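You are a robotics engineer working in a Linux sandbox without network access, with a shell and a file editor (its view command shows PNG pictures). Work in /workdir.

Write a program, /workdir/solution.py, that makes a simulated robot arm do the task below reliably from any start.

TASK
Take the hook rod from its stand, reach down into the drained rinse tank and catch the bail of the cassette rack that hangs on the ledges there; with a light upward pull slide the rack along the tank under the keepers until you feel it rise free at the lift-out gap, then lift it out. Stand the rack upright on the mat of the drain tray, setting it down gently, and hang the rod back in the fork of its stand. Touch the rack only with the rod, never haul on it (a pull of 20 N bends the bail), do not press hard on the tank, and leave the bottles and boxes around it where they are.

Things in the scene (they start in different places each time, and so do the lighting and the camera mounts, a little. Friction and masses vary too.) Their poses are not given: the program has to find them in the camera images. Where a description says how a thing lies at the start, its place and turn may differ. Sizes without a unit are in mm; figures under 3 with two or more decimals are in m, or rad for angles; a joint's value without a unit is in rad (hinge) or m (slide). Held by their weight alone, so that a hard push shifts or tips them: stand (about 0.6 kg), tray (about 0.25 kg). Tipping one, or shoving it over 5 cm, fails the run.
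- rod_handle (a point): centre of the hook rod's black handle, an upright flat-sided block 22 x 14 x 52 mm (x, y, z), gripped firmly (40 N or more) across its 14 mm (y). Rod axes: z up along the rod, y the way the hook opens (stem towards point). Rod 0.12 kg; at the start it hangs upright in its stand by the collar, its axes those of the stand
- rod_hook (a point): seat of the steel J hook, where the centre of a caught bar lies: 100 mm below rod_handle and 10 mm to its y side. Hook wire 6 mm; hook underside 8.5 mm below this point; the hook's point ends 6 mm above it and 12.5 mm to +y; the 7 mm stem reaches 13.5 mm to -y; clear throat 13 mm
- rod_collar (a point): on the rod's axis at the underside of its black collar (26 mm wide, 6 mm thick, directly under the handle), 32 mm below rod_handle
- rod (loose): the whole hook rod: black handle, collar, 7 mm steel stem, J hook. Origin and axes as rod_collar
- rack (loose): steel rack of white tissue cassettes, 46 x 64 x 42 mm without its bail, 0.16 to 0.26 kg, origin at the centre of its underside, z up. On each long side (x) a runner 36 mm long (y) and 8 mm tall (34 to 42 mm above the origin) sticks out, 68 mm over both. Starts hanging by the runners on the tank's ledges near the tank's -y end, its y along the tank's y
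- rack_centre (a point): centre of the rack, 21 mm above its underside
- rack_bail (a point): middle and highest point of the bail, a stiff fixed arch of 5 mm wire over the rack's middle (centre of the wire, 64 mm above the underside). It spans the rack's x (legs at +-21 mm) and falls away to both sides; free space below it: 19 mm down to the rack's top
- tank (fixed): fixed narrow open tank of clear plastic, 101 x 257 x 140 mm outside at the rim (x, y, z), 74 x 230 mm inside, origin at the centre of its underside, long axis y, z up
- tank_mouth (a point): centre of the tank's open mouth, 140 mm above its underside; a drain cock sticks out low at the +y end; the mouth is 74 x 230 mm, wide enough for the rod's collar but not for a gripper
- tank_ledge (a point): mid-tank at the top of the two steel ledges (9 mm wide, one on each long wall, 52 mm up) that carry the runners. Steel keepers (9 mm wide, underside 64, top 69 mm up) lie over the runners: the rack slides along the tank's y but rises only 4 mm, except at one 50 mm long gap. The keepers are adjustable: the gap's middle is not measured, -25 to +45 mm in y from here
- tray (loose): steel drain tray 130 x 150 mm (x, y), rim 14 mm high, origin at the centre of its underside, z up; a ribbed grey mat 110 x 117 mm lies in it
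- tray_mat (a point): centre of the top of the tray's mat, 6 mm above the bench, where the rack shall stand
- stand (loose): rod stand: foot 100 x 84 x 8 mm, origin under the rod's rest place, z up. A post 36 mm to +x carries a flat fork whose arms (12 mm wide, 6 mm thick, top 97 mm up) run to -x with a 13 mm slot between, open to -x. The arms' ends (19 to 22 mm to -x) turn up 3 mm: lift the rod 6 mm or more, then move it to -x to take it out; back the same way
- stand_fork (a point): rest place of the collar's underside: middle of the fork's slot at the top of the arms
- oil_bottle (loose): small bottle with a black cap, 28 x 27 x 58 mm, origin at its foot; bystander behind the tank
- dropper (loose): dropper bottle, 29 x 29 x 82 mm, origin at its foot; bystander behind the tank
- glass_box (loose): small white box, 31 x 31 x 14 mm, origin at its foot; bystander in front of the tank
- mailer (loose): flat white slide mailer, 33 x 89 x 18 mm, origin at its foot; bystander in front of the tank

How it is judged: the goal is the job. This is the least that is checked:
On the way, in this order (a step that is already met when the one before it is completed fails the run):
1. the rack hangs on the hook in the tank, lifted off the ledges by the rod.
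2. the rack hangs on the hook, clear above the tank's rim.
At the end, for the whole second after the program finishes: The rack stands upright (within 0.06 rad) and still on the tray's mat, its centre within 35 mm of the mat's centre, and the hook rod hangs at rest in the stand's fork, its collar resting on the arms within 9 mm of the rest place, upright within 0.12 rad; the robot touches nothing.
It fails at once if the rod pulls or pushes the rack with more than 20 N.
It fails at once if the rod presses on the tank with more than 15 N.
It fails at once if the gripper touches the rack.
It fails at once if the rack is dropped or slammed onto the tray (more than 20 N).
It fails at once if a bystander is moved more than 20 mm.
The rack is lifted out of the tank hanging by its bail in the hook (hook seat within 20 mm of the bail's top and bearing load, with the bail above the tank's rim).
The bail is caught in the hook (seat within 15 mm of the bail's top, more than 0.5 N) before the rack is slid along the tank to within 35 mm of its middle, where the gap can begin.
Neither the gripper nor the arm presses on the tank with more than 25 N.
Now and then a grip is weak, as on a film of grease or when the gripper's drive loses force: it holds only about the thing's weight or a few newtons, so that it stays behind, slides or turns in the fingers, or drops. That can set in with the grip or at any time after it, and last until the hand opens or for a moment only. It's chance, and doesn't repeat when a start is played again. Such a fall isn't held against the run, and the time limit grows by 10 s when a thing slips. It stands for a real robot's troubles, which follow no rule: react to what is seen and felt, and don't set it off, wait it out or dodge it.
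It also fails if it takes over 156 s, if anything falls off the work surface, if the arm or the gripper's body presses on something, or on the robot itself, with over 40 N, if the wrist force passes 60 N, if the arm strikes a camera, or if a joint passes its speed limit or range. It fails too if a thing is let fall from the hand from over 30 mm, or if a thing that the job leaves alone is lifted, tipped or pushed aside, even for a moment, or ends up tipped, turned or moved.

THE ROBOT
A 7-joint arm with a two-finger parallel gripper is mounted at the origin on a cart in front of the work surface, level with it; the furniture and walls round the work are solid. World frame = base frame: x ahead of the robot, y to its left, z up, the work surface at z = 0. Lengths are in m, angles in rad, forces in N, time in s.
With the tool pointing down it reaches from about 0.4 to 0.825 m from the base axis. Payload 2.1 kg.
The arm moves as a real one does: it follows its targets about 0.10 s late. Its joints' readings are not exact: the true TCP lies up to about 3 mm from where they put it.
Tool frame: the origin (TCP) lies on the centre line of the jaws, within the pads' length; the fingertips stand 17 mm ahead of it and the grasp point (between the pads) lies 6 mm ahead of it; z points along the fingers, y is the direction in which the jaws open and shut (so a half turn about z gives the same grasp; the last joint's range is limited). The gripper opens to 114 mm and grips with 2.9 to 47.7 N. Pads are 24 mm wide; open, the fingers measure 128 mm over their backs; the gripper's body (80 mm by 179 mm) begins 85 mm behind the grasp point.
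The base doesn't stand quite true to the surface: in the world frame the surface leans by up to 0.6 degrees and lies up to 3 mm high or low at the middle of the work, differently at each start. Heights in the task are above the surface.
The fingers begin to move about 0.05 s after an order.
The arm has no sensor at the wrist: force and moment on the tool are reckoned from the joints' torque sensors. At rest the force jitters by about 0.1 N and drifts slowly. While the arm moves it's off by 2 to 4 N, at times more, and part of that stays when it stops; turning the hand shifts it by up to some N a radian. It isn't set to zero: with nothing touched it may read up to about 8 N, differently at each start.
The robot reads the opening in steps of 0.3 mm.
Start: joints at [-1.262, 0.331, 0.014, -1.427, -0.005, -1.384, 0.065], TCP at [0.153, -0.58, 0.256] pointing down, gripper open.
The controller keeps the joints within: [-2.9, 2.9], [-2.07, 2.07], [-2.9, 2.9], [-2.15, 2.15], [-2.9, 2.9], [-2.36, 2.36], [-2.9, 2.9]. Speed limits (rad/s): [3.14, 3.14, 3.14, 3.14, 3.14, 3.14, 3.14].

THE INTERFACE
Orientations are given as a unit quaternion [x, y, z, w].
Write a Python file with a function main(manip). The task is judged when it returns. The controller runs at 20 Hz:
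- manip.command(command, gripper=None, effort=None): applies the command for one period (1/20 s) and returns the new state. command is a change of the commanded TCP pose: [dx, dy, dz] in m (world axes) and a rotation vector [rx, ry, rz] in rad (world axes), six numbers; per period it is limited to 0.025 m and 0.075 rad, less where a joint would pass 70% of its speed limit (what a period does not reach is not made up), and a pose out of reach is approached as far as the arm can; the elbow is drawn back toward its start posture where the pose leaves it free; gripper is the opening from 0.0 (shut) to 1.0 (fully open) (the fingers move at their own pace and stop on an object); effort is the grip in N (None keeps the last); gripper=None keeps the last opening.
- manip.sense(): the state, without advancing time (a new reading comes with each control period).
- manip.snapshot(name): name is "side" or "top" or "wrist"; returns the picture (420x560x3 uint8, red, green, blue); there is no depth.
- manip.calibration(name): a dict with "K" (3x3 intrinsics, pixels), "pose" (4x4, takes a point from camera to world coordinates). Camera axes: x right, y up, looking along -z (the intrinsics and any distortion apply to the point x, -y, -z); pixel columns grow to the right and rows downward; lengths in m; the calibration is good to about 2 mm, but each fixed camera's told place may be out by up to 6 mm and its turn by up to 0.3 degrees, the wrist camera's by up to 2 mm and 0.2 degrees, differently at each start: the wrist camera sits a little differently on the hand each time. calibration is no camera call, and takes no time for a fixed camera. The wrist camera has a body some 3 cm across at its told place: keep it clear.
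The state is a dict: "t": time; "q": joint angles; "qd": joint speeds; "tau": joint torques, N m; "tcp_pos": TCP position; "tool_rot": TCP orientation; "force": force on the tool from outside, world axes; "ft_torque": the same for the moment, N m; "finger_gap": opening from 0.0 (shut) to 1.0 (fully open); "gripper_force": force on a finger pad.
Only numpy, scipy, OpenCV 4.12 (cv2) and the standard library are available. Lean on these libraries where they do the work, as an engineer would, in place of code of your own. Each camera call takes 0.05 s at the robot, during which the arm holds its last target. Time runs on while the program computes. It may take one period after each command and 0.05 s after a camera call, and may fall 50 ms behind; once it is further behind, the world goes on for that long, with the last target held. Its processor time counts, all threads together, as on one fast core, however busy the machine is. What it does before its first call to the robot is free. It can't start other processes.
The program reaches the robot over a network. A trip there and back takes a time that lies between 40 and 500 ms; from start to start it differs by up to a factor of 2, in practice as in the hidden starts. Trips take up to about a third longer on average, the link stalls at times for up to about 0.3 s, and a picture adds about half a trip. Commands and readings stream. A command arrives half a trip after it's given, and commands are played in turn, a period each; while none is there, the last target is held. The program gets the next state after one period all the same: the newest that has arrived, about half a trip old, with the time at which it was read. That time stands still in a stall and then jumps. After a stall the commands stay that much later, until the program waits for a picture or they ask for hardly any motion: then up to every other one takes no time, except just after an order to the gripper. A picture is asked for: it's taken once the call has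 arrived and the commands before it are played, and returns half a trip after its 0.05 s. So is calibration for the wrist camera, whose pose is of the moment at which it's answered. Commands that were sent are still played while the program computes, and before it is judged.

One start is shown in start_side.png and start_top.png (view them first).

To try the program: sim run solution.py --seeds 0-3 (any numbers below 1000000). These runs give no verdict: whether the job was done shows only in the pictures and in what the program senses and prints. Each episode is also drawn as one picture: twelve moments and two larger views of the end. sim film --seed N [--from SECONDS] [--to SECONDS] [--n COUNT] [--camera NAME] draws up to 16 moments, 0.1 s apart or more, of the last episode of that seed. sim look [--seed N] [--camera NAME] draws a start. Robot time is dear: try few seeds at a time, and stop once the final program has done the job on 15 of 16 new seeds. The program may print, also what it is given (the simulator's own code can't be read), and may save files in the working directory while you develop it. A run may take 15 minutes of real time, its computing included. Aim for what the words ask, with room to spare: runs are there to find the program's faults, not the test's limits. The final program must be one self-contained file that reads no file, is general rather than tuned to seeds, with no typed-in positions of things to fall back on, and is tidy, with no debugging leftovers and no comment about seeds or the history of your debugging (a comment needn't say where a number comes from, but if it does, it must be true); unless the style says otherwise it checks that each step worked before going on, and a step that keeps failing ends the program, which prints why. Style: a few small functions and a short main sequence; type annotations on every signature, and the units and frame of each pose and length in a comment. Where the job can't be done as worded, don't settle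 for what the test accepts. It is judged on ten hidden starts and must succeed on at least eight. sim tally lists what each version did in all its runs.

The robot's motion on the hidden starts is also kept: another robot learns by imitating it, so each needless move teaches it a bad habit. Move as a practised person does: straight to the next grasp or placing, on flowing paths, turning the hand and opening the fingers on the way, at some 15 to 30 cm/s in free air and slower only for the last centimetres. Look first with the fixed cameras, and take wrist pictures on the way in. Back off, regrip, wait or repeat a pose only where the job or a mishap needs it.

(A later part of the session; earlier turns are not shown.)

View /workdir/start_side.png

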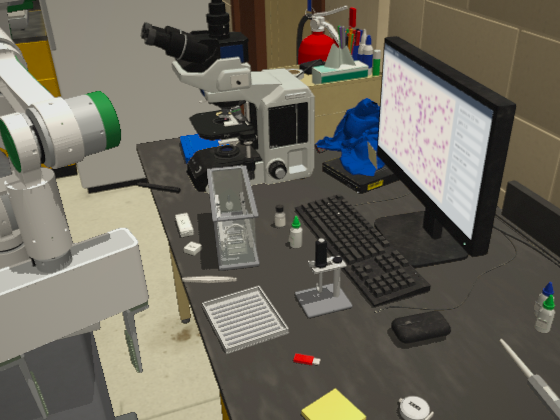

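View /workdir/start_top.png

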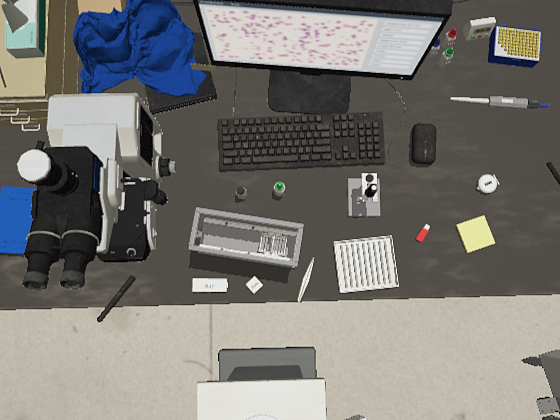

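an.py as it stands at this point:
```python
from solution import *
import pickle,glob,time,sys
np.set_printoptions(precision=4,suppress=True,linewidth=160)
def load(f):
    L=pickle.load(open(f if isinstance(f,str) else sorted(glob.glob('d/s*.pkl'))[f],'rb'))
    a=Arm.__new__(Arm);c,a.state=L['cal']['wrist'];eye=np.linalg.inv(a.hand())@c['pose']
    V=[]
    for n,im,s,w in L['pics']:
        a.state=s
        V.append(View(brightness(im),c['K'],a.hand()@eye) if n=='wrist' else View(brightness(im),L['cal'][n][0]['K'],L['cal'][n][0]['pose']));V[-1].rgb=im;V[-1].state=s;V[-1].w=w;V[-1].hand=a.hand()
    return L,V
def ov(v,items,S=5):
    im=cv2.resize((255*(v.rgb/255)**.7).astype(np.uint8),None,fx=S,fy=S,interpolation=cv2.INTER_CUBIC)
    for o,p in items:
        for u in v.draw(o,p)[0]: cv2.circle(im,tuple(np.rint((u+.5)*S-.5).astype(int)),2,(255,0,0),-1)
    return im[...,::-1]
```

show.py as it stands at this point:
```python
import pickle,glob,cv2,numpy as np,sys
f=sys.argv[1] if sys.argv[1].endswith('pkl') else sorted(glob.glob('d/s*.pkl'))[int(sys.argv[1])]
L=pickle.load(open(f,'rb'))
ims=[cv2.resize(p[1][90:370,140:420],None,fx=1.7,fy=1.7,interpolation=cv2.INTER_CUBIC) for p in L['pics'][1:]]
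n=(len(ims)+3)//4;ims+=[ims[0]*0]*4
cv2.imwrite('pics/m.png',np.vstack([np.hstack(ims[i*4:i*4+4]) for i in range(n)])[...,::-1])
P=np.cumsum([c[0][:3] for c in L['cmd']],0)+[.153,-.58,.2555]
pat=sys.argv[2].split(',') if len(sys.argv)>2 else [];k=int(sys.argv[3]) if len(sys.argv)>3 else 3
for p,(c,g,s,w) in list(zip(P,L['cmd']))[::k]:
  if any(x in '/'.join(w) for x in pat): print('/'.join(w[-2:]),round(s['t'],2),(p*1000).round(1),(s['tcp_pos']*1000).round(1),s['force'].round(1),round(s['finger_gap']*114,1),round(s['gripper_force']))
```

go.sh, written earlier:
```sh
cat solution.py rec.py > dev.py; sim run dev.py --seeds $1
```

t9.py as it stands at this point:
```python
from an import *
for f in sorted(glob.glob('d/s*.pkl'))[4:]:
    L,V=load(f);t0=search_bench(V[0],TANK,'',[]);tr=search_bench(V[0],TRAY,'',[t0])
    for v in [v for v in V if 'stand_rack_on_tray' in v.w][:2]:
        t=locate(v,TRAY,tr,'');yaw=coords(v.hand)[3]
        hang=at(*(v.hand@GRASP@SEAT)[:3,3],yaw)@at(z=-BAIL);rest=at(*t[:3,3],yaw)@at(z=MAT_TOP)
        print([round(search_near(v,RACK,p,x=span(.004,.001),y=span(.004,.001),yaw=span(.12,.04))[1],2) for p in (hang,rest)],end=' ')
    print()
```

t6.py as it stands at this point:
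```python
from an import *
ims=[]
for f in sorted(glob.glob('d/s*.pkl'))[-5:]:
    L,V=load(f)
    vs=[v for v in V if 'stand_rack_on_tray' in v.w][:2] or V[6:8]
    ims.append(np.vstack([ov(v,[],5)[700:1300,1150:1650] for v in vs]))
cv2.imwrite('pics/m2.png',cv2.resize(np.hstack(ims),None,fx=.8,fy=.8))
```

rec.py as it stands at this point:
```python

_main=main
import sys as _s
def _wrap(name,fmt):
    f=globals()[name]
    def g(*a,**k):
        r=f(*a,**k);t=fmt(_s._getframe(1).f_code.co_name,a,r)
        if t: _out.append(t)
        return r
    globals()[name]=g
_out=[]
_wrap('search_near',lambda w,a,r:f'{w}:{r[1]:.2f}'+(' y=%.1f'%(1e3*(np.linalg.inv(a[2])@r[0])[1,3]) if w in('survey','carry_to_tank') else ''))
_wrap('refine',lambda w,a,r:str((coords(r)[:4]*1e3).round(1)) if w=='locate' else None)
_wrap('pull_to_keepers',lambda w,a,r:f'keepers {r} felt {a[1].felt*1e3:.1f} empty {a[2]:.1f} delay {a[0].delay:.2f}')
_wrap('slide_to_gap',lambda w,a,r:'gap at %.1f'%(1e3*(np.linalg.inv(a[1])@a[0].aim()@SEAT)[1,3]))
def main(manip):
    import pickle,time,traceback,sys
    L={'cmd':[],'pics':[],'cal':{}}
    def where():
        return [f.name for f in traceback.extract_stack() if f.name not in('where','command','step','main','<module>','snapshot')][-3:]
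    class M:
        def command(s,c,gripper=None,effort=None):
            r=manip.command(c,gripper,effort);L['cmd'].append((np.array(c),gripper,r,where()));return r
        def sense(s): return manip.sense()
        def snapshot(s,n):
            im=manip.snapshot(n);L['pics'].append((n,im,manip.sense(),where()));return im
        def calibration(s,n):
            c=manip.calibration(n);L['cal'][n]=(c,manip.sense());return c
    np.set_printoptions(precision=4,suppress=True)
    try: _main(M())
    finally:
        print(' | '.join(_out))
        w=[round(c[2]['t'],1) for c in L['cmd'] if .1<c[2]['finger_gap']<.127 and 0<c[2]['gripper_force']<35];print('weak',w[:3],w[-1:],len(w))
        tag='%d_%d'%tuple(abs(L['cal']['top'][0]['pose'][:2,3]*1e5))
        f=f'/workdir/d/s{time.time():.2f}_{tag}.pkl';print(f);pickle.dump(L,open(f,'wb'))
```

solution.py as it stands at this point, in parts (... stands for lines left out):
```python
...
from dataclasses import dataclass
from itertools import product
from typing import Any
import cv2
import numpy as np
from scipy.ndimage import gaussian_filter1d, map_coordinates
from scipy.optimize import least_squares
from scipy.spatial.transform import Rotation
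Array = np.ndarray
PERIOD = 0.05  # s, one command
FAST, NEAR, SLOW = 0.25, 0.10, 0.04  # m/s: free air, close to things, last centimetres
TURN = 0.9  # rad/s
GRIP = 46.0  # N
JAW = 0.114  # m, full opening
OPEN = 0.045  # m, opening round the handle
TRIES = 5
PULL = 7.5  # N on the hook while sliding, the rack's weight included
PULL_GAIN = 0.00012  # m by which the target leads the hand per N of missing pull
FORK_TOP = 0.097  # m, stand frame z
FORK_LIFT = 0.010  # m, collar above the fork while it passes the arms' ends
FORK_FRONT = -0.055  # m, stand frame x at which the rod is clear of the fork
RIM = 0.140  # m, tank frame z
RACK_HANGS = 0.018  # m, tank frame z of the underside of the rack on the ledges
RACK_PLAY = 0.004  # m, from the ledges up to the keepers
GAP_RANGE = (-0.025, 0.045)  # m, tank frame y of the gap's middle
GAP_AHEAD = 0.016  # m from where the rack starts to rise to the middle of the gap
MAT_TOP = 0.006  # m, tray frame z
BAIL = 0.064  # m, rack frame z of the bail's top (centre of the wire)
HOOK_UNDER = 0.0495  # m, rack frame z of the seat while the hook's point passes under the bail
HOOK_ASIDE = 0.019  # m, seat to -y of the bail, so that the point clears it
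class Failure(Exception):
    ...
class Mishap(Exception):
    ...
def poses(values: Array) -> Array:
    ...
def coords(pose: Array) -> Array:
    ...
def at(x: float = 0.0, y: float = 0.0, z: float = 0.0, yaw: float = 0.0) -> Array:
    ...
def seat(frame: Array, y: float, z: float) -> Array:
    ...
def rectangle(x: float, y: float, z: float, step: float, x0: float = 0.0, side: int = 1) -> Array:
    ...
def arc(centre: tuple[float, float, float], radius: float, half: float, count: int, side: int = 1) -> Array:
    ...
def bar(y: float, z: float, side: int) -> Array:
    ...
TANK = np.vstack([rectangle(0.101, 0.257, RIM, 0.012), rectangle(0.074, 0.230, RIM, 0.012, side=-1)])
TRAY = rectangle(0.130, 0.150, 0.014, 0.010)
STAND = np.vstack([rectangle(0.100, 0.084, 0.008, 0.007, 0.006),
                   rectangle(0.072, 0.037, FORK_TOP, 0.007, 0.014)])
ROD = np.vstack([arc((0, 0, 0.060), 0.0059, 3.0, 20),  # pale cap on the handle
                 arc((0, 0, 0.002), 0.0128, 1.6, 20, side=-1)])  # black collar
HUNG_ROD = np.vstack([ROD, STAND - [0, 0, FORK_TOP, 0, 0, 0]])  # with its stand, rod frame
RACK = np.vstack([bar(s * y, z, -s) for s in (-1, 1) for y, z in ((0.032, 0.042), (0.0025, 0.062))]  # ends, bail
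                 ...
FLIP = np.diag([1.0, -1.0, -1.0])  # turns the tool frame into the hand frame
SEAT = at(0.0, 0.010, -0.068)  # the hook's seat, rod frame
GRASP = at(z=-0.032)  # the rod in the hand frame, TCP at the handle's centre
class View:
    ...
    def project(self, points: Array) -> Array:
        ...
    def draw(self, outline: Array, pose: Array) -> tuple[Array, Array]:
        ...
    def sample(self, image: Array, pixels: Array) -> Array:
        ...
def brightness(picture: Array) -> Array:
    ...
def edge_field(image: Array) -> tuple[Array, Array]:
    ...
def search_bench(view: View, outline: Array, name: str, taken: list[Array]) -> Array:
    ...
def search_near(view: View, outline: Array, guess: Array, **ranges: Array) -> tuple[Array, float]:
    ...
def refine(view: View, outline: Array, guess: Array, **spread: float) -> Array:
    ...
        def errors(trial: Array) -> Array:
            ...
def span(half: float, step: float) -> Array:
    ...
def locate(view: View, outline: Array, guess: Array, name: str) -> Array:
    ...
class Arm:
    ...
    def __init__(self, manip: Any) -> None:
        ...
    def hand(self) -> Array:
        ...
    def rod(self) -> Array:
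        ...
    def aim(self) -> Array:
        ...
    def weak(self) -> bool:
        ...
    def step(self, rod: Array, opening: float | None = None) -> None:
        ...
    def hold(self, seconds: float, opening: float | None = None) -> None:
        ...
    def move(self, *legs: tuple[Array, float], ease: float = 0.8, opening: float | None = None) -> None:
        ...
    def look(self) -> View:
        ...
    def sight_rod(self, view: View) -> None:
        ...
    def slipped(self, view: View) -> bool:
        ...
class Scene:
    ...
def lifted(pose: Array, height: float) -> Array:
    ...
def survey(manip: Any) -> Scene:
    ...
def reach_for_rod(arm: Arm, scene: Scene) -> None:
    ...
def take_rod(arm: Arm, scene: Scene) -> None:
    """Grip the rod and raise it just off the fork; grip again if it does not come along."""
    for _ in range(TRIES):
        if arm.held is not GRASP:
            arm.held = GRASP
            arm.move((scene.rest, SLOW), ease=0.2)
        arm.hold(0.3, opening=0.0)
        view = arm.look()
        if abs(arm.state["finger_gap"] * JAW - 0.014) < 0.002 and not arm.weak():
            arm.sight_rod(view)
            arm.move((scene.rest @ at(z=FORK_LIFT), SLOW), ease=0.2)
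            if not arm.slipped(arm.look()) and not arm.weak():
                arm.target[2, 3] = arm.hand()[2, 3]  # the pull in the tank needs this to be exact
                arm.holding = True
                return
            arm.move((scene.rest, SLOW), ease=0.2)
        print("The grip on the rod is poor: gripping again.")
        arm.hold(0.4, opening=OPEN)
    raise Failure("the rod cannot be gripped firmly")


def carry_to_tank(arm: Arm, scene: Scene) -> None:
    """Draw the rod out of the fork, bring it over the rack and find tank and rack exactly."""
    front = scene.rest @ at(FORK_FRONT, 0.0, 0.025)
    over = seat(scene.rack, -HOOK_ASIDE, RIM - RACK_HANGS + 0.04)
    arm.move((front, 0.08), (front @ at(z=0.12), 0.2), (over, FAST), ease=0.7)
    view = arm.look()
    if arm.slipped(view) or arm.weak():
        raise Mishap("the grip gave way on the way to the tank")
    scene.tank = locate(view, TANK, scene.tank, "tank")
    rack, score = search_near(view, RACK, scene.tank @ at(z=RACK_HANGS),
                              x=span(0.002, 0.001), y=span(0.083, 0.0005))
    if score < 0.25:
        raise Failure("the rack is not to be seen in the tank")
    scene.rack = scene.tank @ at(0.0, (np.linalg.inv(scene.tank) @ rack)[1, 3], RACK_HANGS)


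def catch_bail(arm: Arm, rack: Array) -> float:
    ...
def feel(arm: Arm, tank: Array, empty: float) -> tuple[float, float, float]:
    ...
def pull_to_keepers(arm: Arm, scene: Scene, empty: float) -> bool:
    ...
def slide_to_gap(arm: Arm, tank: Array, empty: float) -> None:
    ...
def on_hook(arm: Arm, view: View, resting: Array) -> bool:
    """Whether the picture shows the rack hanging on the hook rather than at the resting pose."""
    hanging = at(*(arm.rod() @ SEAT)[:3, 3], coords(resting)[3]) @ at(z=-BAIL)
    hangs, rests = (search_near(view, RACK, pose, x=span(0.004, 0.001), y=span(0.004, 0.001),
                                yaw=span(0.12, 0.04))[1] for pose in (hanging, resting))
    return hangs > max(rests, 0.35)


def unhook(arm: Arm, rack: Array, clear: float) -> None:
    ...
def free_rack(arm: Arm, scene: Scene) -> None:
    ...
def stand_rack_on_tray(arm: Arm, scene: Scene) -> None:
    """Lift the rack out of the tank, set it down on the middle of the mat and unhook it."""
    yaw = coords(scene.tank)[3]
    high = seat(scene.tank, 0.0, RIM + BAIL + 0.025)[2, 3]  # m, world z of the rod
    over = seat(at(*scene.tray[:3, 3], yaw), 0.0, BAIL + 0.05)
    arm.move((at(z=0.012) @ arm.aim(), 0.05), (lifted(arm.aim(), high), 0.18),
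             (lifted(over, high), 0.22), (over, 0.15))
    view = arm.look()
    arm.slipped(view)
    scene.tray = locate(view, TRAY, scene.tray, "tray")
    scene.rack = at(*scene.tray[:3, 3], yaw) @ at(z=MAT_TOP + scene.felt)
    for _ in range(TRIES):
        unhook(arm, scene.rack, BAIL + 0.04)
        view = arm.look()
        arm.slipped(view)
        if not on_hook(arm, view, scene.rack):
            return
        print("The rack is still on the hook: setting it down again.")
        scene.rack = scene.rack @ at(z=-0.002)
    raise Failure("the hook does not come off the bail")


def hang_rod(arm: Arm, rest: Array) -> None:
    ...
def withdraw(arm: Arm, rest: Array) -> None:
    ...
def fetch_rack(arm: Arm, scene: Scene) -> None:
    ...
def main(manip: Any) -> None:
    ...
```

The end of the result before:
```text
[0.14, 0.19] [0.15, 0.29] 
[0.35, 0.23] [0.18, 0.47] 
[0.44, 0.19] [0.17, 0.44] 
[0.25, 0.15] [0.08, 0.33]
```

```bash
cd /workdir; cat > t9.py <<'E'
from an import *
ims=[]
for f in sorted(glob.glob('d/s*.pkl'))[4:]:
    L,V=load(f);t0=search_bench(V[0],TANK,'',[]);tr=search_bench(V[0],TRAY,'',[t0])
    v=[v for v in V if 'stand_rack_on_tray' in v.w][0]
    a=Arm.__new__(Arm);a.state=v.state;a.held=GRASP;a.sight_rod(v);v.camera=v.hand@a.eye
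    yaw=coords(v.hand)[3]
    hang=at(*(v.hand@GRASP@SEAT)[:3,3],yaw)@at(z=-BAIL)
    p,s=search_near(v,RACK,hang,x=span(.01,.001),y=span(.006,.001),z=span(.008,.004),yaw=span(.12,.04));print(round(s,2),coords(np.linalg.inv(hang)@p))
    ims.append(ov(v,[(RACK,hang)],7)[1100:1700,1650:2200])
cv2.imwrite('pics/m2.png',np.hstack(ims))
E
python3 t9.py
```

View /workdir/pics/m2.png

```text
0.21 [-0.01  -0.003 -0.008  0.     0.     0.   ]
0.37 [0.001 0.002 0.004 0.    0.    0.   ]
0.44 [ 0.002  0.     0.004 -0.04   0.     0.   ]
0.28 [0.002 0.003 0.008 0.    0.    0.   ]
```

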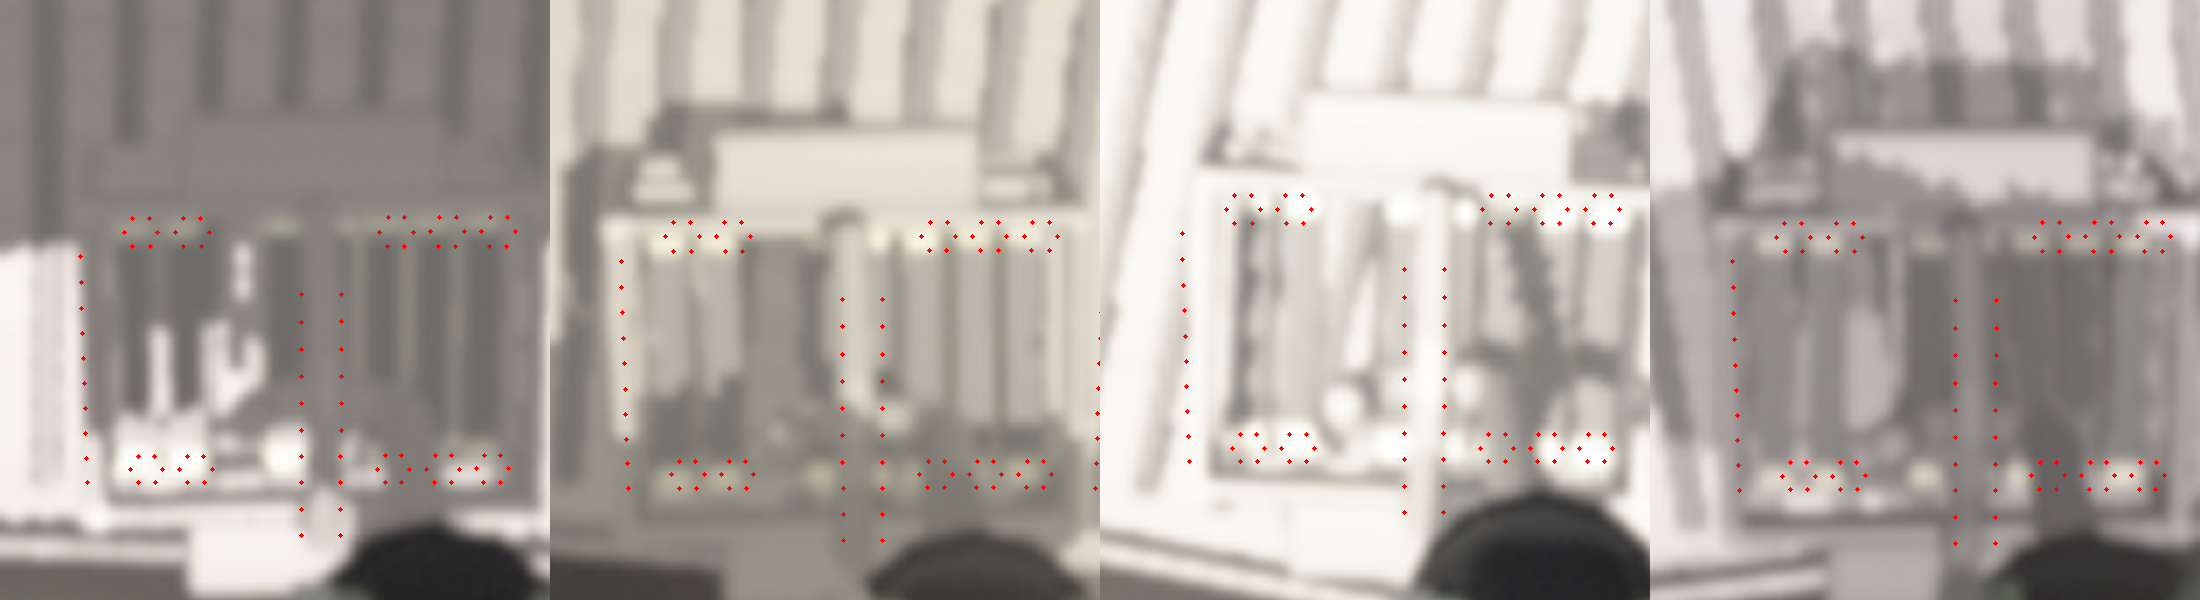

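```bash
cd /workdir; cat > t10.py <<'E'
from an import *
def ncc(a,b):
    c=np.rint(a.project((a.hand@GRASP@SEAT@at(0.006,0,-.028))[:3,3])).astype(int)
    hp=lambda v:(lambda d:d/(abs(d)+.04))(v.image-cv2.GaussianBlur(v.image,(0,0),2))
    T=hp(a)[c[1]-16:c[1]+12,c[0]-32:c[0]+32];I=hp(b)[c[1]-20:c[1]+16,c[0]-37:c[0]+37]
    return round(float(cv2.matchTemplate(I,T,cv2.TM_CCOEFF_NORMED).max()),2)
for f in sorted(glob.glob('d/s*.pkl'))[4:]:
    L,V=load(f);i=[i for i,v in enumerate(V) if 'stand_rack_on_tray' in v.w]
    print('pos',ncc(V[i[0]],V[i[0]-1]),'neg',[ncc(V[i[0]],V[k]) for k in i[1:]])
E
python3 t10.py
```

```text
pos 0.51 neg [0.15, 0.13, 0.17, 0.17]
pos 0.65 neg [0.14]
pos 0.6 neg [0.12]
pos 0.35 neg [0.11, 0.06, 0.07, 0.08]
```

```bash
cd /workdir; python3 - <<'E'
s=open('solution.py').read()
def R(a,b):
    global s
    assert a in s,a
    s=s.replace(a,b)
R("    return hangs > max(rests, 0.35)\n",'''    return hangs > rests


def still_loaded(arm: Arm, before: View, now: View) -> bool:
    """Whether the picture just taken shows the same load under the hook as an earlier one."""
    column, row = np.rint(now.project((arm.rod() @ SEAT @ at(0.006, 0.0, -0.028))[:3, 3])).astype(int)
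    details = [view.image - cv2.GaussianBlur(view.image, (0, 0), 2.0) for view in (before, now)]
    old, new = (detail / (np.abs(detail) + 0.04) for detail in details)
    match = cv2.matchTemplate(new[row - 20:row + 16, column - 37:column + 37],
                              old[row - 16:row + 12, column - 32:column + 32], cv2.TM_CCOEFF_NORMED)
    return bool(match.max() > 0.45)
''')
R('''    view = arm.look()
    arm.slipped(view)
    scene.tray = locate(view, TRAY, scene.tray, "tray")''','''    loaded = arm.look()
    arm.slipped(loaded)
    scene.tray = locate(loaded, TRAY, scene.tray, "tray")''')
R("if not on_hook(arm, view, scene.rack):\n            return","if not still_loaded(arm, loaded, view):\n            return")
open('solution.py','w').write(s)
r=open('rec.py').read()
r=r.replace("_out=[]\n","""_out=[]
def _sl(self,view,f=Arm.slipped):
    h=self.held;r=f(self,view)
    if r: _out.append('SLIP '+str((coords(np.linalg.inv(h)@self.held)*1e3).round(1)))
    return r
Arm.slipped=_sl
""").replace("_wrap('refine',lambda w,a,r:str((coords(r)[:4]*1e3).round(1)) if w=='locate' else None)","_wrap('refine',lambda w,a,r:str((coords(r)[:4]*1e3).round(1)) if w=='locate' else 'd%.1f'%(1e3*(np.linalg.inv(_s._getframe(2).f_locals['believed'])@r)[2,3]) if w=='slipped' else None)").replace("f'{w}:{r[1]:.2f}'","f'{w[:4]}:{r[1]:.2f}'").replace("' | '.join","' '.join")
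open('rec.py','w').write(r)
E
sh go.sh 5-8 | grep -v drawn; python3 plot.py 4
```

View /workdir/pics/p.png

```text
seed 5: ran (43.58 s, 0.38 s of it while the program computed)
  peaks (forces smoothed over 0.04 s; joint_speed as a share of its limit): {'wrist_N': 8.83, 'joint_speed': 0.2}
  printed:
    Done: the rack stands on the tray and the rod hangs in its stand.
    surv:0.25 y=-52.0 loca:0.60 [ 414.7 -258.6   90.2 -258.2] sigh:0.79 slip:0.72 d-0.9 slip:0.71 d-0.8 loca:0.60 [ 550.2  -32.9   -4.7 -191.8] carr:0.51 y=-51.5 keepers True felt 0.8 empty -2.0 delay 0.56 gap at -1.4 slip:0.68 d-0.9 slip:0.69 d-0.9 loca:0.83 [ 579.2 -307.6   -4.   213.4] slip:0.67 d-1.1 slip:0.69 d-1.0 with:0.81
    weak [] [] 0
    /workdir/d/s1799215427.80_32129_6322.pkl
seed 6: ran (51.33 s, 0.36 s of it while the program computed)
  peaks (forces smoothed over 0.04 s; joint_speed as a share of its limit): {'wrist_N': 9.17, 'joint_speed': 0.28}
  printed:
    The grip on the rod is poor: gripping again.
    Done: the rack stands on the tray and the rod hangs in its stand.
    surv:0.34 y=-62.0 loca:0.68 [ 402.7 -254.    97.2  -31.6] sigh:0.81 slip:0.79 d0.1 slip:0.73 d-1.1 loca:0.52 [ 549.8   -8.7    3.5 -346.6] carr:0.59 y=-61.0 keepers True felt -0.8 empty -0.7 delay 0.76 gap at 22.6 slip:0.71 d-0.6 slip:0.77 d-1.0 loca:0.63 [ 572.3 -319.5    5.4  179.1] slip:0.70 d-0.6 slip:0.78 d-1.3 with:0.85
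    weak [8.0, 8.1, 8.1] [8.5] 12
    /workdir/d/s1799215433.36_33897_7221.pkl
seed 7: ran (52.8 s, 0.38 s of it while the program computed)
  peaks (forces smoothed over 0.04 s; joint_speed as a share of its limit): {'wrist_N': 13.99, 'joint_speed': 0.3}
  printed:
    Done: the rack stands on the tray and the rod hangs in its stand.
    surv:0.27 y=-56.0 loca:0.65 [ 600.9 -275.3   94.9  293.8] sigh:0.58 slip:0.85 d-0.5 slip:0.84 d-0.2 loca:0.64 [559.5  11.6   0.4 -94.9] carr:0.59 y=-57.5 keepers True felt 0.4 empty -1.3 delay 0.72 gap at 35.1 slip:0.84 d0.7 slip:0.83 d-0.4 loca:0.75 [ 411.  -260.2    0.    42. ] slip:0.83 d0.0 slip:0.80 d-0.6 with:0.86
    weak [49.6] [49.6] 1
    /workdir/d/s1799215435.95_33921_5178.pkl
seed 8: ran (47.3 s, 0.36 s of it while the program computed)
  peaks (forces smoothed over 0.04 s; joint_speed as a share of its limit): {'wrist_N': 8.55, 'joint_speed': 0.2}
  printed:
    Done: the rack stands on the tray and the rod hangs in its stand.
    surv:0.21 y=-57.0 loca:0.64 [ 601.2 -312.7   94.3   93.8] sigh:0.79 slip:0.85 d0.1 slip:0.84 d0.3 loca:0.59 [505.3  -3.8   2.3 315.5] carr:0.53 y=-58.0 keepers True felt -1.2 empty 0.7 delay 0.73 gap at -0.1 slip:0.82 d0.4 slip:0.82 d-0.1 loca:0.56 [ 429.2 -303.3    5.9  -40.2] slip:0.84 d0.4 slip:0.81 d0.0 with:0.83
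    weak [44.1] [44.1] 1
    /workdir/d/s1799215431.07_32482_4338.pkl
4 run
['d/s1799215427.80_32129_6322.pkl', 'd/s1799215431.07_32482_4338.pkl', 'd/s1799215433.36_33897_7221.pkl', 'd/s1799215435.95_33921_5178.pkl']
```

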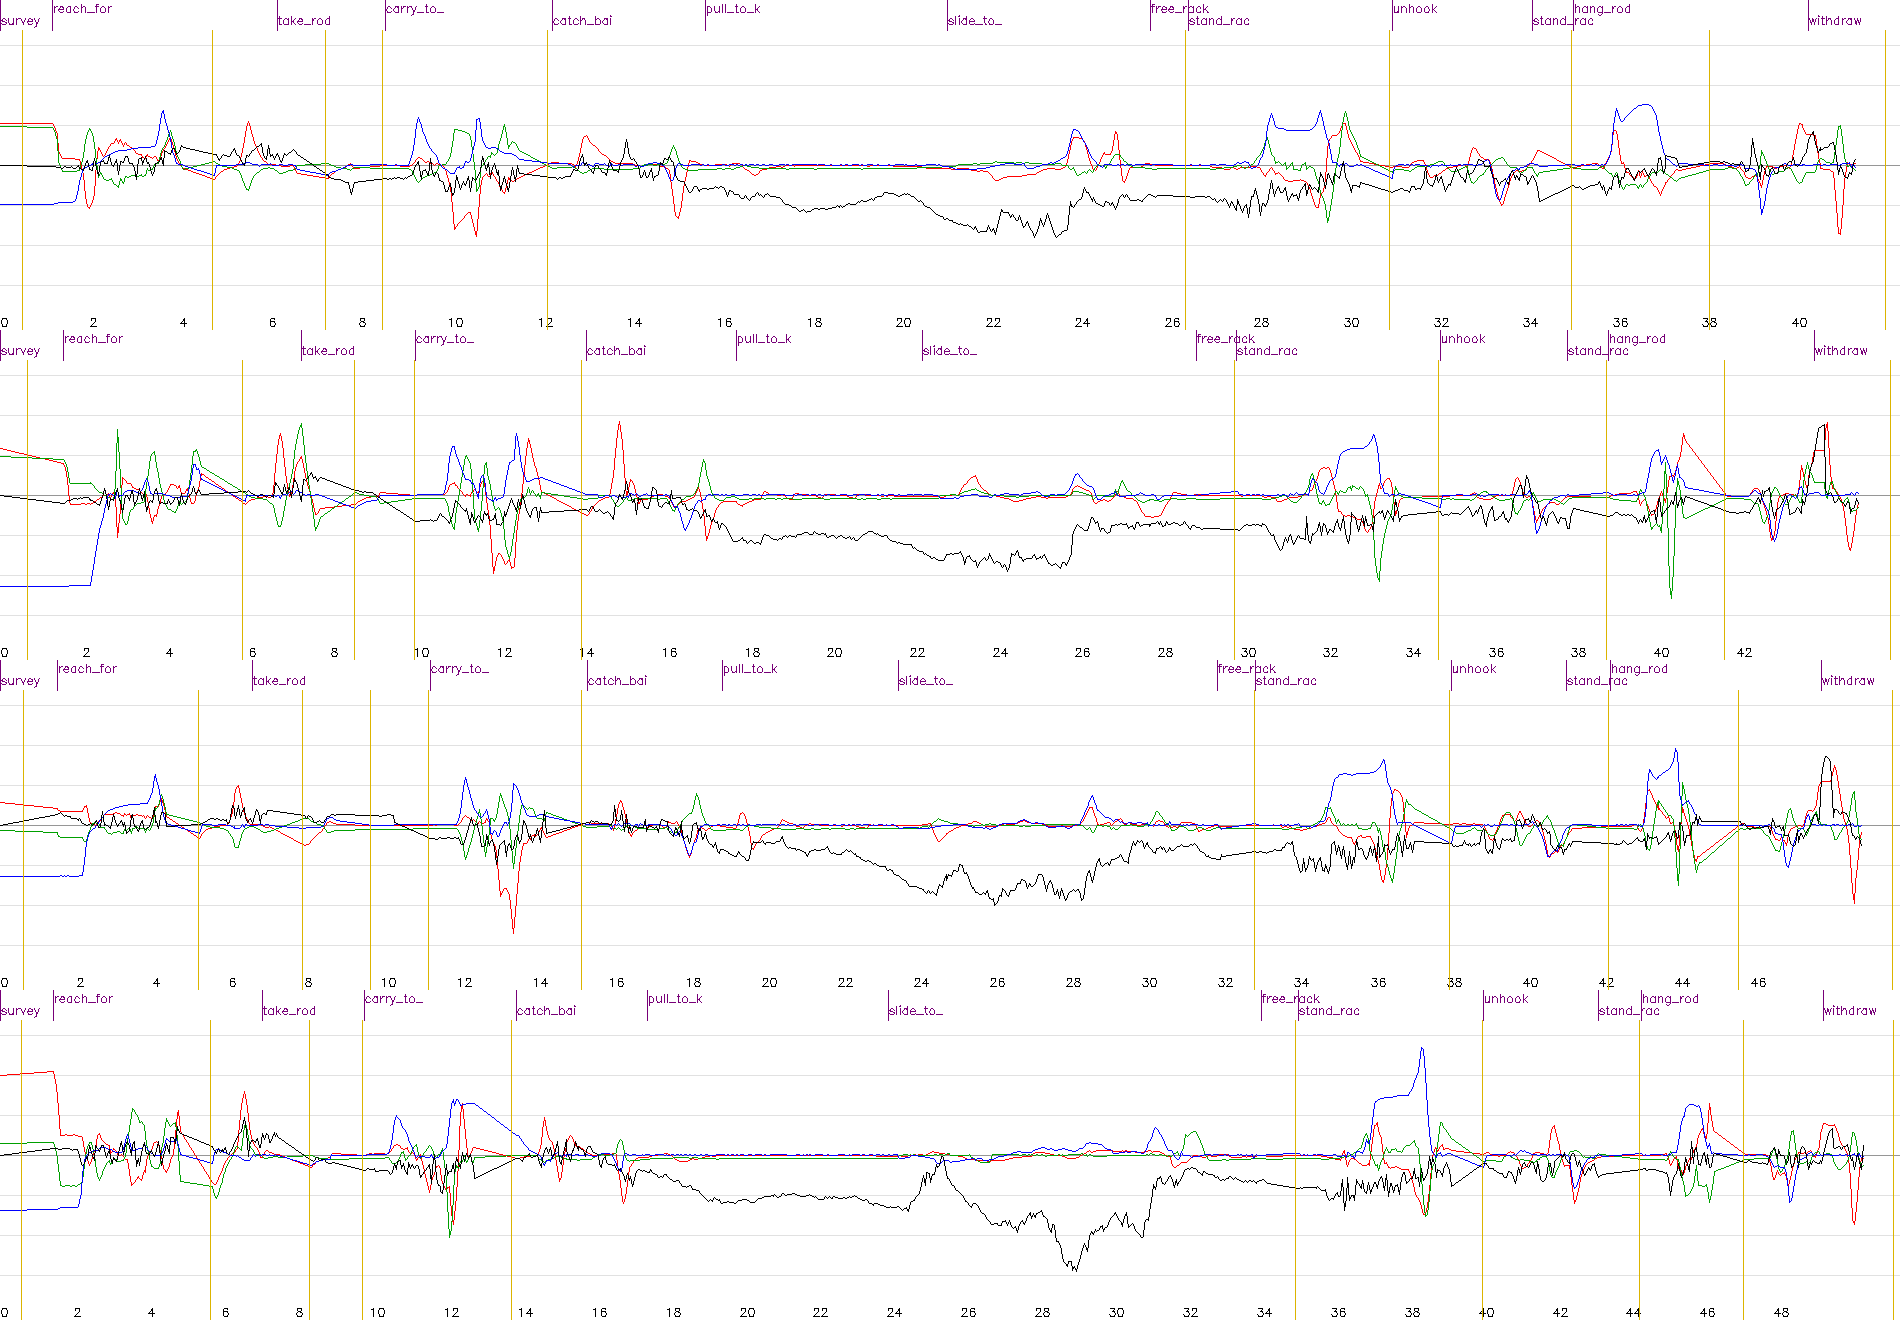

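```bash
cd /workdir; cat > probe5.py <<'E'
import numpy as np
def main(m):
    for d in (0,1e-7,1e-5,1e-4):
        s=m.command(np.array([0,0,d,0,0,0]))
        for i in range(3): m.snapshot('top');s=m.sense();print(d,round(s['t'],2),(s['tcp_pos']*1e3).round(2),s['tool_rot'].round(4))
E
sim run probe5.py --seeds 7; python3 show.py d/s1799215435.95_33921_5178.pkl keepers,slide 3 | awk '$2>22'
```

```text
seed 7: ran (10.79 s)
  peaks (forces smoothed over 0.04 s; joint_speed as a share of its limit): {'wrist_N': 0.18, 'joint_speed': 0.01}
  printed:
    0 0.57 [ 157.17 -579.36  252.77] [ 7.929e-01 -6.093e-01 -1.000e-04 -3.500e-03]
    0 1.38 [ 157.17 -579.35  252.77] [ 7.929e-01 -6.093e-01 -1.000e-04 -3.500e-03]
    0 2.13 [ 157.18 -579.35  252.77] [ 7.929e-01 -6.093e-01 -1.000e-04 -3.500e-03]
    1e-07 3.0 [ 157.19 -579.35  252.77] [ 7.929e-01 -6.093e-01 -1.000e-04 -3.500e-03]
    1e-07 3.77 [ 157.18 -579.35  252.77] [ 7.929e-01 -6.093e-01 -1.000e-04 -3.500e-03]
    1e-07 4.49 [ 157.18 -579.35  252.77] [ 7.929e-01 -6.093e-01 -1.000e-04 -3.500e-03]
    1e-05 5.38 [ 157.19 -579.35  252.77] [ 7.929e-01 -6.093e-01 -1.000e-04 -3.500e-03]
    1e-05 6.14 [ 157.18 -579.35  252.77] [ 7.929e-01 -6.093e-01 -1.000e-04 -3.500e-03]
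    1e-05 6.91 [ 157.18 -579.35  252.77] [ 7.929e-01 -6.093e-01 -1.000e-04 -3.500e-03]
    0.0001 7.71 [ 156.54 -579.55  252.93] [ 7.930e-01 -6.092e-01 -6.000e-04 -2.800e-03]
    0.0001 8.47 [ 153.   -580.21  255.68] [ 7.921e-01 -6.104e-01  1.000e-04  0.000e+00]
    0.0001 9.26 [ 152.93 -580.23  255.7 ] [ 7.921e-01 -6.104e-01  1.000e-04  1.000e-04]
seed 7 drawn, picture: /workdir/pics/film_18_7.png
1 run
g/pull_to_keepers 22.09 [548.9 -56.2 186.3] [548.9 -56.4 185.9] [-2.   0.1 -5.4] 13.8 46
g/pull_to_keepers 22.28 [548.9 -56.2 186.4] [548.9 -56.4 186. ] [-2.1 -0.2 -5.5] 13.8 46
g/pull_to_keepers 22.44 [548.9 -56.2 186.5] [548.9 -56.4 186.1] [-1.8 -0.2 -5.2] 13.8 46
g/pull_to_keepers 22.57 [548.9 -56.2 186.5] [548.9 -56.4 186.2] [-2.  -0.  -5.3] 13.8 46
g/pull_to_keepers 22.73 [548.9 -56.2 186.7] [548.9 -56.4 186.3] [-1.4  0.3 -5.4] 13.8 46
g/pull_to_keepers 22.88 [548.9 -56.2 186.7] [548.9 -56.4 186.3] [-1.3  0.2 -5.4] 13.8 46
g/pull_to_keepers 23.02 [548.9 -56.2 186.8] [548.9 -56.4 186.4] [-1.6  0.3 -5.4] 13.8 46
g/pull_to_keepers 23.19 [548.9 -56.2 186.9] [548.9 -56.4 186.5] [-1.6  0.4 -5.3] 13.8 46
g/pull_to_keepers 23.34 [548.9 -56.2 186.9] [548.9 -56.4 186.6] [-1.3  0.2 -5.7] 13.8 46
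g/pull_to_keepers 23.48 [548.9 -56.2 187. ] [548.9 -56.4 186.6] [-1.8  0.1 -5.8] 13.8 46
g/pull_to_keepers 23.62 [548.9 -56.2 187. ] [548.9 -56.4 186.7] [-1.7  0.3 -6.3] 13.8 46
g/pull_to_keepers 23.78 [548.9 -56.2 187. ] [548.8 -56.4 186.7] [-1.2  0.1 -6.2] 13.8 46
g/pull_to_keepers 23.94 [548.9 -56.2 187. ] [548.8 -56.4 186.8] [-1.3  0.2 -6.5] 13.8 46
g/slide_to_gap 24.09 [548.8 -57.4 187. ] [548.8 -56.4 186.8] [-1.5  0.2 -6.5] 13.8 46
g/slide_to_gap 24.23 [549.  -55.3 187.1] [548.9 -56.4 186.8] [-1.3  0.3 -6.6] 13.8 46
g/slide_to_gap 24.39 [549.2 -53.  187.1] [548.8 -56.4 186.9] [-1.5  0.2 -6.9] 13.8 46
g/slide_to_gap 24.53 [549.4 -50.7 187.1] [548.8 -56.4 186.9] [-1.5 -0.1 -6.6] 13.8 46
g/slide_to_gap 24.68 [549.7 -48.4 187.2] [548.9 -56.8 187. ] [-2.1  0.3 -5.9] 13.8 46
g/slide_to_gap 24.81 [549.9 -46.1 187.4] [548.9 -56.4 187. ] [-2.1 -0.1 -5.2] 13.8 46
g/slide_to_gap 24.99 [550.1 -43.9 187.5] [549.1 -54.4 187. ] [-1.  -1.8 -2.5] 13.8 46
g/slide_to_gap 25.14 [550.2 -42.8 187.7] [549.4 -51.7 187. ] [-2.2 -1.5 -2.3] 13.8 46
g/slide_to_gap 25.28 [550.2 -42.5 187.6] [549.7 -49.  186.9] [-2.1 -1.  -2.4] 13.8 46
g/slide_to_gap 25.43 [550.2 -42.4 187.8] [549.9 -46.5 186.9] [-1.9 -1.8 -1.3] 13.8 46
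g/slide_to_gap 25.59 [550.2 -42.4 188.2] [550.1 -44.1 187.2] [-2.5 -2.3 -1.7] 13.8 46
g/slide_to_gap 25.73 [550.2 -42.4 188. ] [550.1 -43.3 187.3] [-2.1 -3.  -3.3] 13.8 46
g/slide_to_gap 25.88 [550.2 -42.4 187.9] [550.1 -43.1 187.3] [-2.2 -2.6 -4.4] 13.8 46
g/slide_to_gap 26.02 [550.2 -42.4 187.8] [550.1 -43.2 187.4] [-2.3 -2.4 -5. ] 13.8 46
g/slide_to_gap 26.18 [550.2 -42.4 187.8] [550.  -43.2 187.4] [-2.4 -2.3 -5.9] 13.8 46
g/slide_to_gap 26.34 [550.3 -41.2 187.7] [549.9 -43.  187.5] [-2.4 -2.  -6.1] 13.8 46
g/slide_to_gap 26.48 [550.6 -38.9 187.8] [549.9 -42.9 187.5] [-2.1 -2.3 -6.5] 13.8 46
g/slide_to_gap 26.61 [550.8 -36.6 187.7] [549.9 -42.8 187.5] [-1.9 -2.5 -7.3] 13.8 46
g/slide_to_gap 26.78 [551.  -34.3 187.6] [549.9 -42.8 187.6] [-1.3 -2.7 -8.3] 13.8 46
g/slide_to_gap 26.92 [551.2 -32.  187.6] [550.  -41.8 187.6] [-0.7 -3.6 -8.6] 13.8 46
g/slide_to_gap 27.09 [551.4 -29.8 187.6] [550.2 -39.6 187.7] [-1.6 -3.4 -8.9] 13.8 46
g/slide_to_gap 27.21 [551.7 -27.5 187.7] [550.4 -38.1 187.7] [-1.2 -4.1 -8.2] 13.8 46
g/slide_to_gap 27.38 [551.9 -25.2 187.7] [550.8 -34.5 187.7] [-0.7 -3.8 -9. ] 13.8 46
g/slide_to_gap 27.52 [552.1 -22.9 187.7] [551.1 -32.4 187.7] [-2.1 -2.7 -9.8] 13.8 46
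g/slide_to_gap 27.68 [552.3 -20.6 187.8] [551.3 -29.9 187.8] [-2.  -3.9 -8.2] 13.8 46
g/slide_to_gap 27.83 [552.5 -18.3 187.8] [551.6 -27.7 187.8] [-1.2 -4.6 -7.6] 13.8 46
g/slide_to_gap 27.97 [552.7 -16.  188. ] [551.9 -25.5 188. ] [-1.2 -4.2 -7.4] 13.8 46
g/slide_to_gap 28.14 [553.  -13.7 188.2] [552.2 -23.  188. ] [-2.  -3.9 -7.3] 13.8 46
g/slide_to_gap 28.29 [553.2 -11.4 188.2] [552.4 -20.8 188.1] [-1.3 -2.8 -7.8] 13.8 46
g/slide_to_gap 28.44 [553.4  -9.1 188.1] [552.5 -18.7 188.1] [-1.  -3.9 -9.7] 13.8 46
g/slide_to_gap 28.59 [553.6  -6.8 188.2] [552.6 -16.8 188.2] [ -0.5  -2.4 -10.8] 13.8 46
g/slide_to_gap 28.74 [553.8  -4.5 188. ] [552.7 -16.2 188.3] [ -1.   -2.7 -12.7] 13.8 46
g/slide_to_gap 28.88 [554.   -2.5 187.8] [552.8 -14.2 188.4] [ -0.5  -3.1 -14. ] 13.8 46
g/slide_to_gap 29.02 [ 5.542e+02 -2.000e-01  1.878e+02] [553.  -12.  188.4] [ -0.2  -3.7 -14.4] 13.8 46
g/slide_to_gap 29.17 [554.5   1.9 187.7] [553.2 -10.2 188.4] [  1.3  -4.  -13.9] 13.8 46
g/slide_to_gap 29.34 [554.7   4.1 188. ] [553.9  -4.7 188.4] [ -0.1  -4.7 -11.1] 13.8 46
g/slide_to_gap 29.49 [554.9   6.4 188. ] [554.6   1.  188.4] [ -0.3  -1.3 -10.2] 13.8 46
g/slide_to_gap 29.63 [555.1   8.7 188.3] [554.7   2.8 188.3] [-1.4 -2.6 -9.3] 13.8 46
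g/slide_to_gap 29.78 [555.3  11.  188.2] [554.8   3.1 188.3] [-2.3 -2.8 -8.9] 13.8 46
g/slide_to_gap 29.93 [555.5  13.3 188.3] [554.9   4.4 188.3] [-1.7 -3.2 -9.1] 13.8 46
g/slide_to_gap 30.09 [555.7  15.6 188.3] [555.2   7.  188.3] [-1.5 -2.  -7.8] 13.8 46
g/slide_to_gap 30.23 [556.   17.9 188.5] [555.3   9.2 188.3] [-2.4 -1.2 -7.9] 13.8 46
g/slide_to_gap 30.38 [556.2  20.2 188.4] [555.4   9.7 188.4] [-2.2 -2.7 -8.9] 13.8 46
g/slide_to_gap 30.52 [556.4  22.5 188.5] [555.6  11.6 188.4] [-1.8 -2.  -8.1] 13.8 46
g/slide_to_gap 30.68 [556.6  24.8 188.4] [555.8  14.1 188.5] [-2.5 -1.5 -8.7] 13.8 46
g/slide_to_gap 30.83 [556.8  27.  188.4] [555.9  16.2 188.5] [ -1.6  -3.1 -10. ] 13.8 46
g/slide_to_gap 30.98 [557.1  29.3 188.4] [556.2  18.9 188.6] [-1.3 -3.2 -8.6] 13.8 46
g/slide_to_gap 31.14 [557.3  31.6 189.1] [556.7  23.3 189.2] [ 0.3 -3.7 -6.4] 13.8 46
g/slide_to_gap 31.27 [557.5  33.9 190.2] [557.1  27.3 189.8] [-1.3 -2.6 -4.4] 13.8 46
g/slide_to_gap 31.4 [557.6  35.4 190.2] [557.1  28.3 189.4] [-1.4 -2.  -2.8] 13.8 46
g/slide_to_gap 31.59 [557.7  35.8 189.6] [557.   29.7 188.8] [-1.6 -2.5 -3.2] 13.8 46
g/slide_to_gap 31.74 [557.7  35.9 189.5] [556.7  31.3 189.1] [-3.  -1.8 -3.1] 13.8 46
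g/slide_to_gap 31.88 [557.7  35.9 190.1] [557.   33.9 189.9] [-2.8 -1.5 -3.8] 13.8 46
g/slide_to_gap 32.02 [557.7  35.9 191.4] [557.3  36.2 190.3] [-2.4 -2.3 -2.3] 13.8 46
g/slide_to_gap 32.19 [557.7  36.  191.2] [557.5  37.  189.9] [-2.2 -0.9 -1.9] 13.8 46
g/slide_to_gap 32.34 [557.7  36.  190.5] [557.6  37.1 189.7] [-2.7 -0.6 -1.8] 13.8 46
g/slide_to_gap 32.49 [557.7  36.  190.5] [557.6  36.6 189.7] [-2.6  0.5 -2.3] 13.8 46
g/slide_to_gap 32.61 [557.7  36.  191.2] [557.6  36.1 190.4] [-3.   0.8 -2.2] 13.8 46
g/slide_to_gap 32.78 [557.7  36.  192.1] [557.6  35.6 190.7] [-2.1  0.1 -2.5] 13.8 46
g/slide_to_gap 32.89 [557.7  36.  192. ] [557.6  35.6 190.7] [-2.1  0.3 -2.8] 13.8 46
g/slide_to_gap 33.08 [557.7  36.  192. ] [557.7  35.7 190.7] [-2.3  0.  -3.1] 13.8 46
g/slide_to_gap 33.23 [557.7  36.  192. ] [557.7  35.7 190.8] [-1.7  0.4 -2.9] 13.8 46
g/slide_to_gap 33.39 [557.7  36.  192.4] [557.5  35.7 191.3] [-0.9 -0.  -3. ] 13.8 46
g/slide_to_gap 33.53 [557.7  36.  192.7] [557.6  35.7 191.5] [-1.1  0.1 -3.2] 13.8 46
g/slide_to_gap 33.69 [557.7  36.  192.7] [557.6  35.7 191.5] [-1.2 -0.3 -3.3] 13.8 46
g/slide_to_gap 33.81 [557.7  36.  192.7] [557.6  35.7 191.6] [-1.2 -0.4 -3.2] 13.8 46
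g/slide_to_gap 33.99 [557.7  36.  192.9] [557.6  35.8 191.9] [-1.1 -0.3 -3.6] 13.8 46
```

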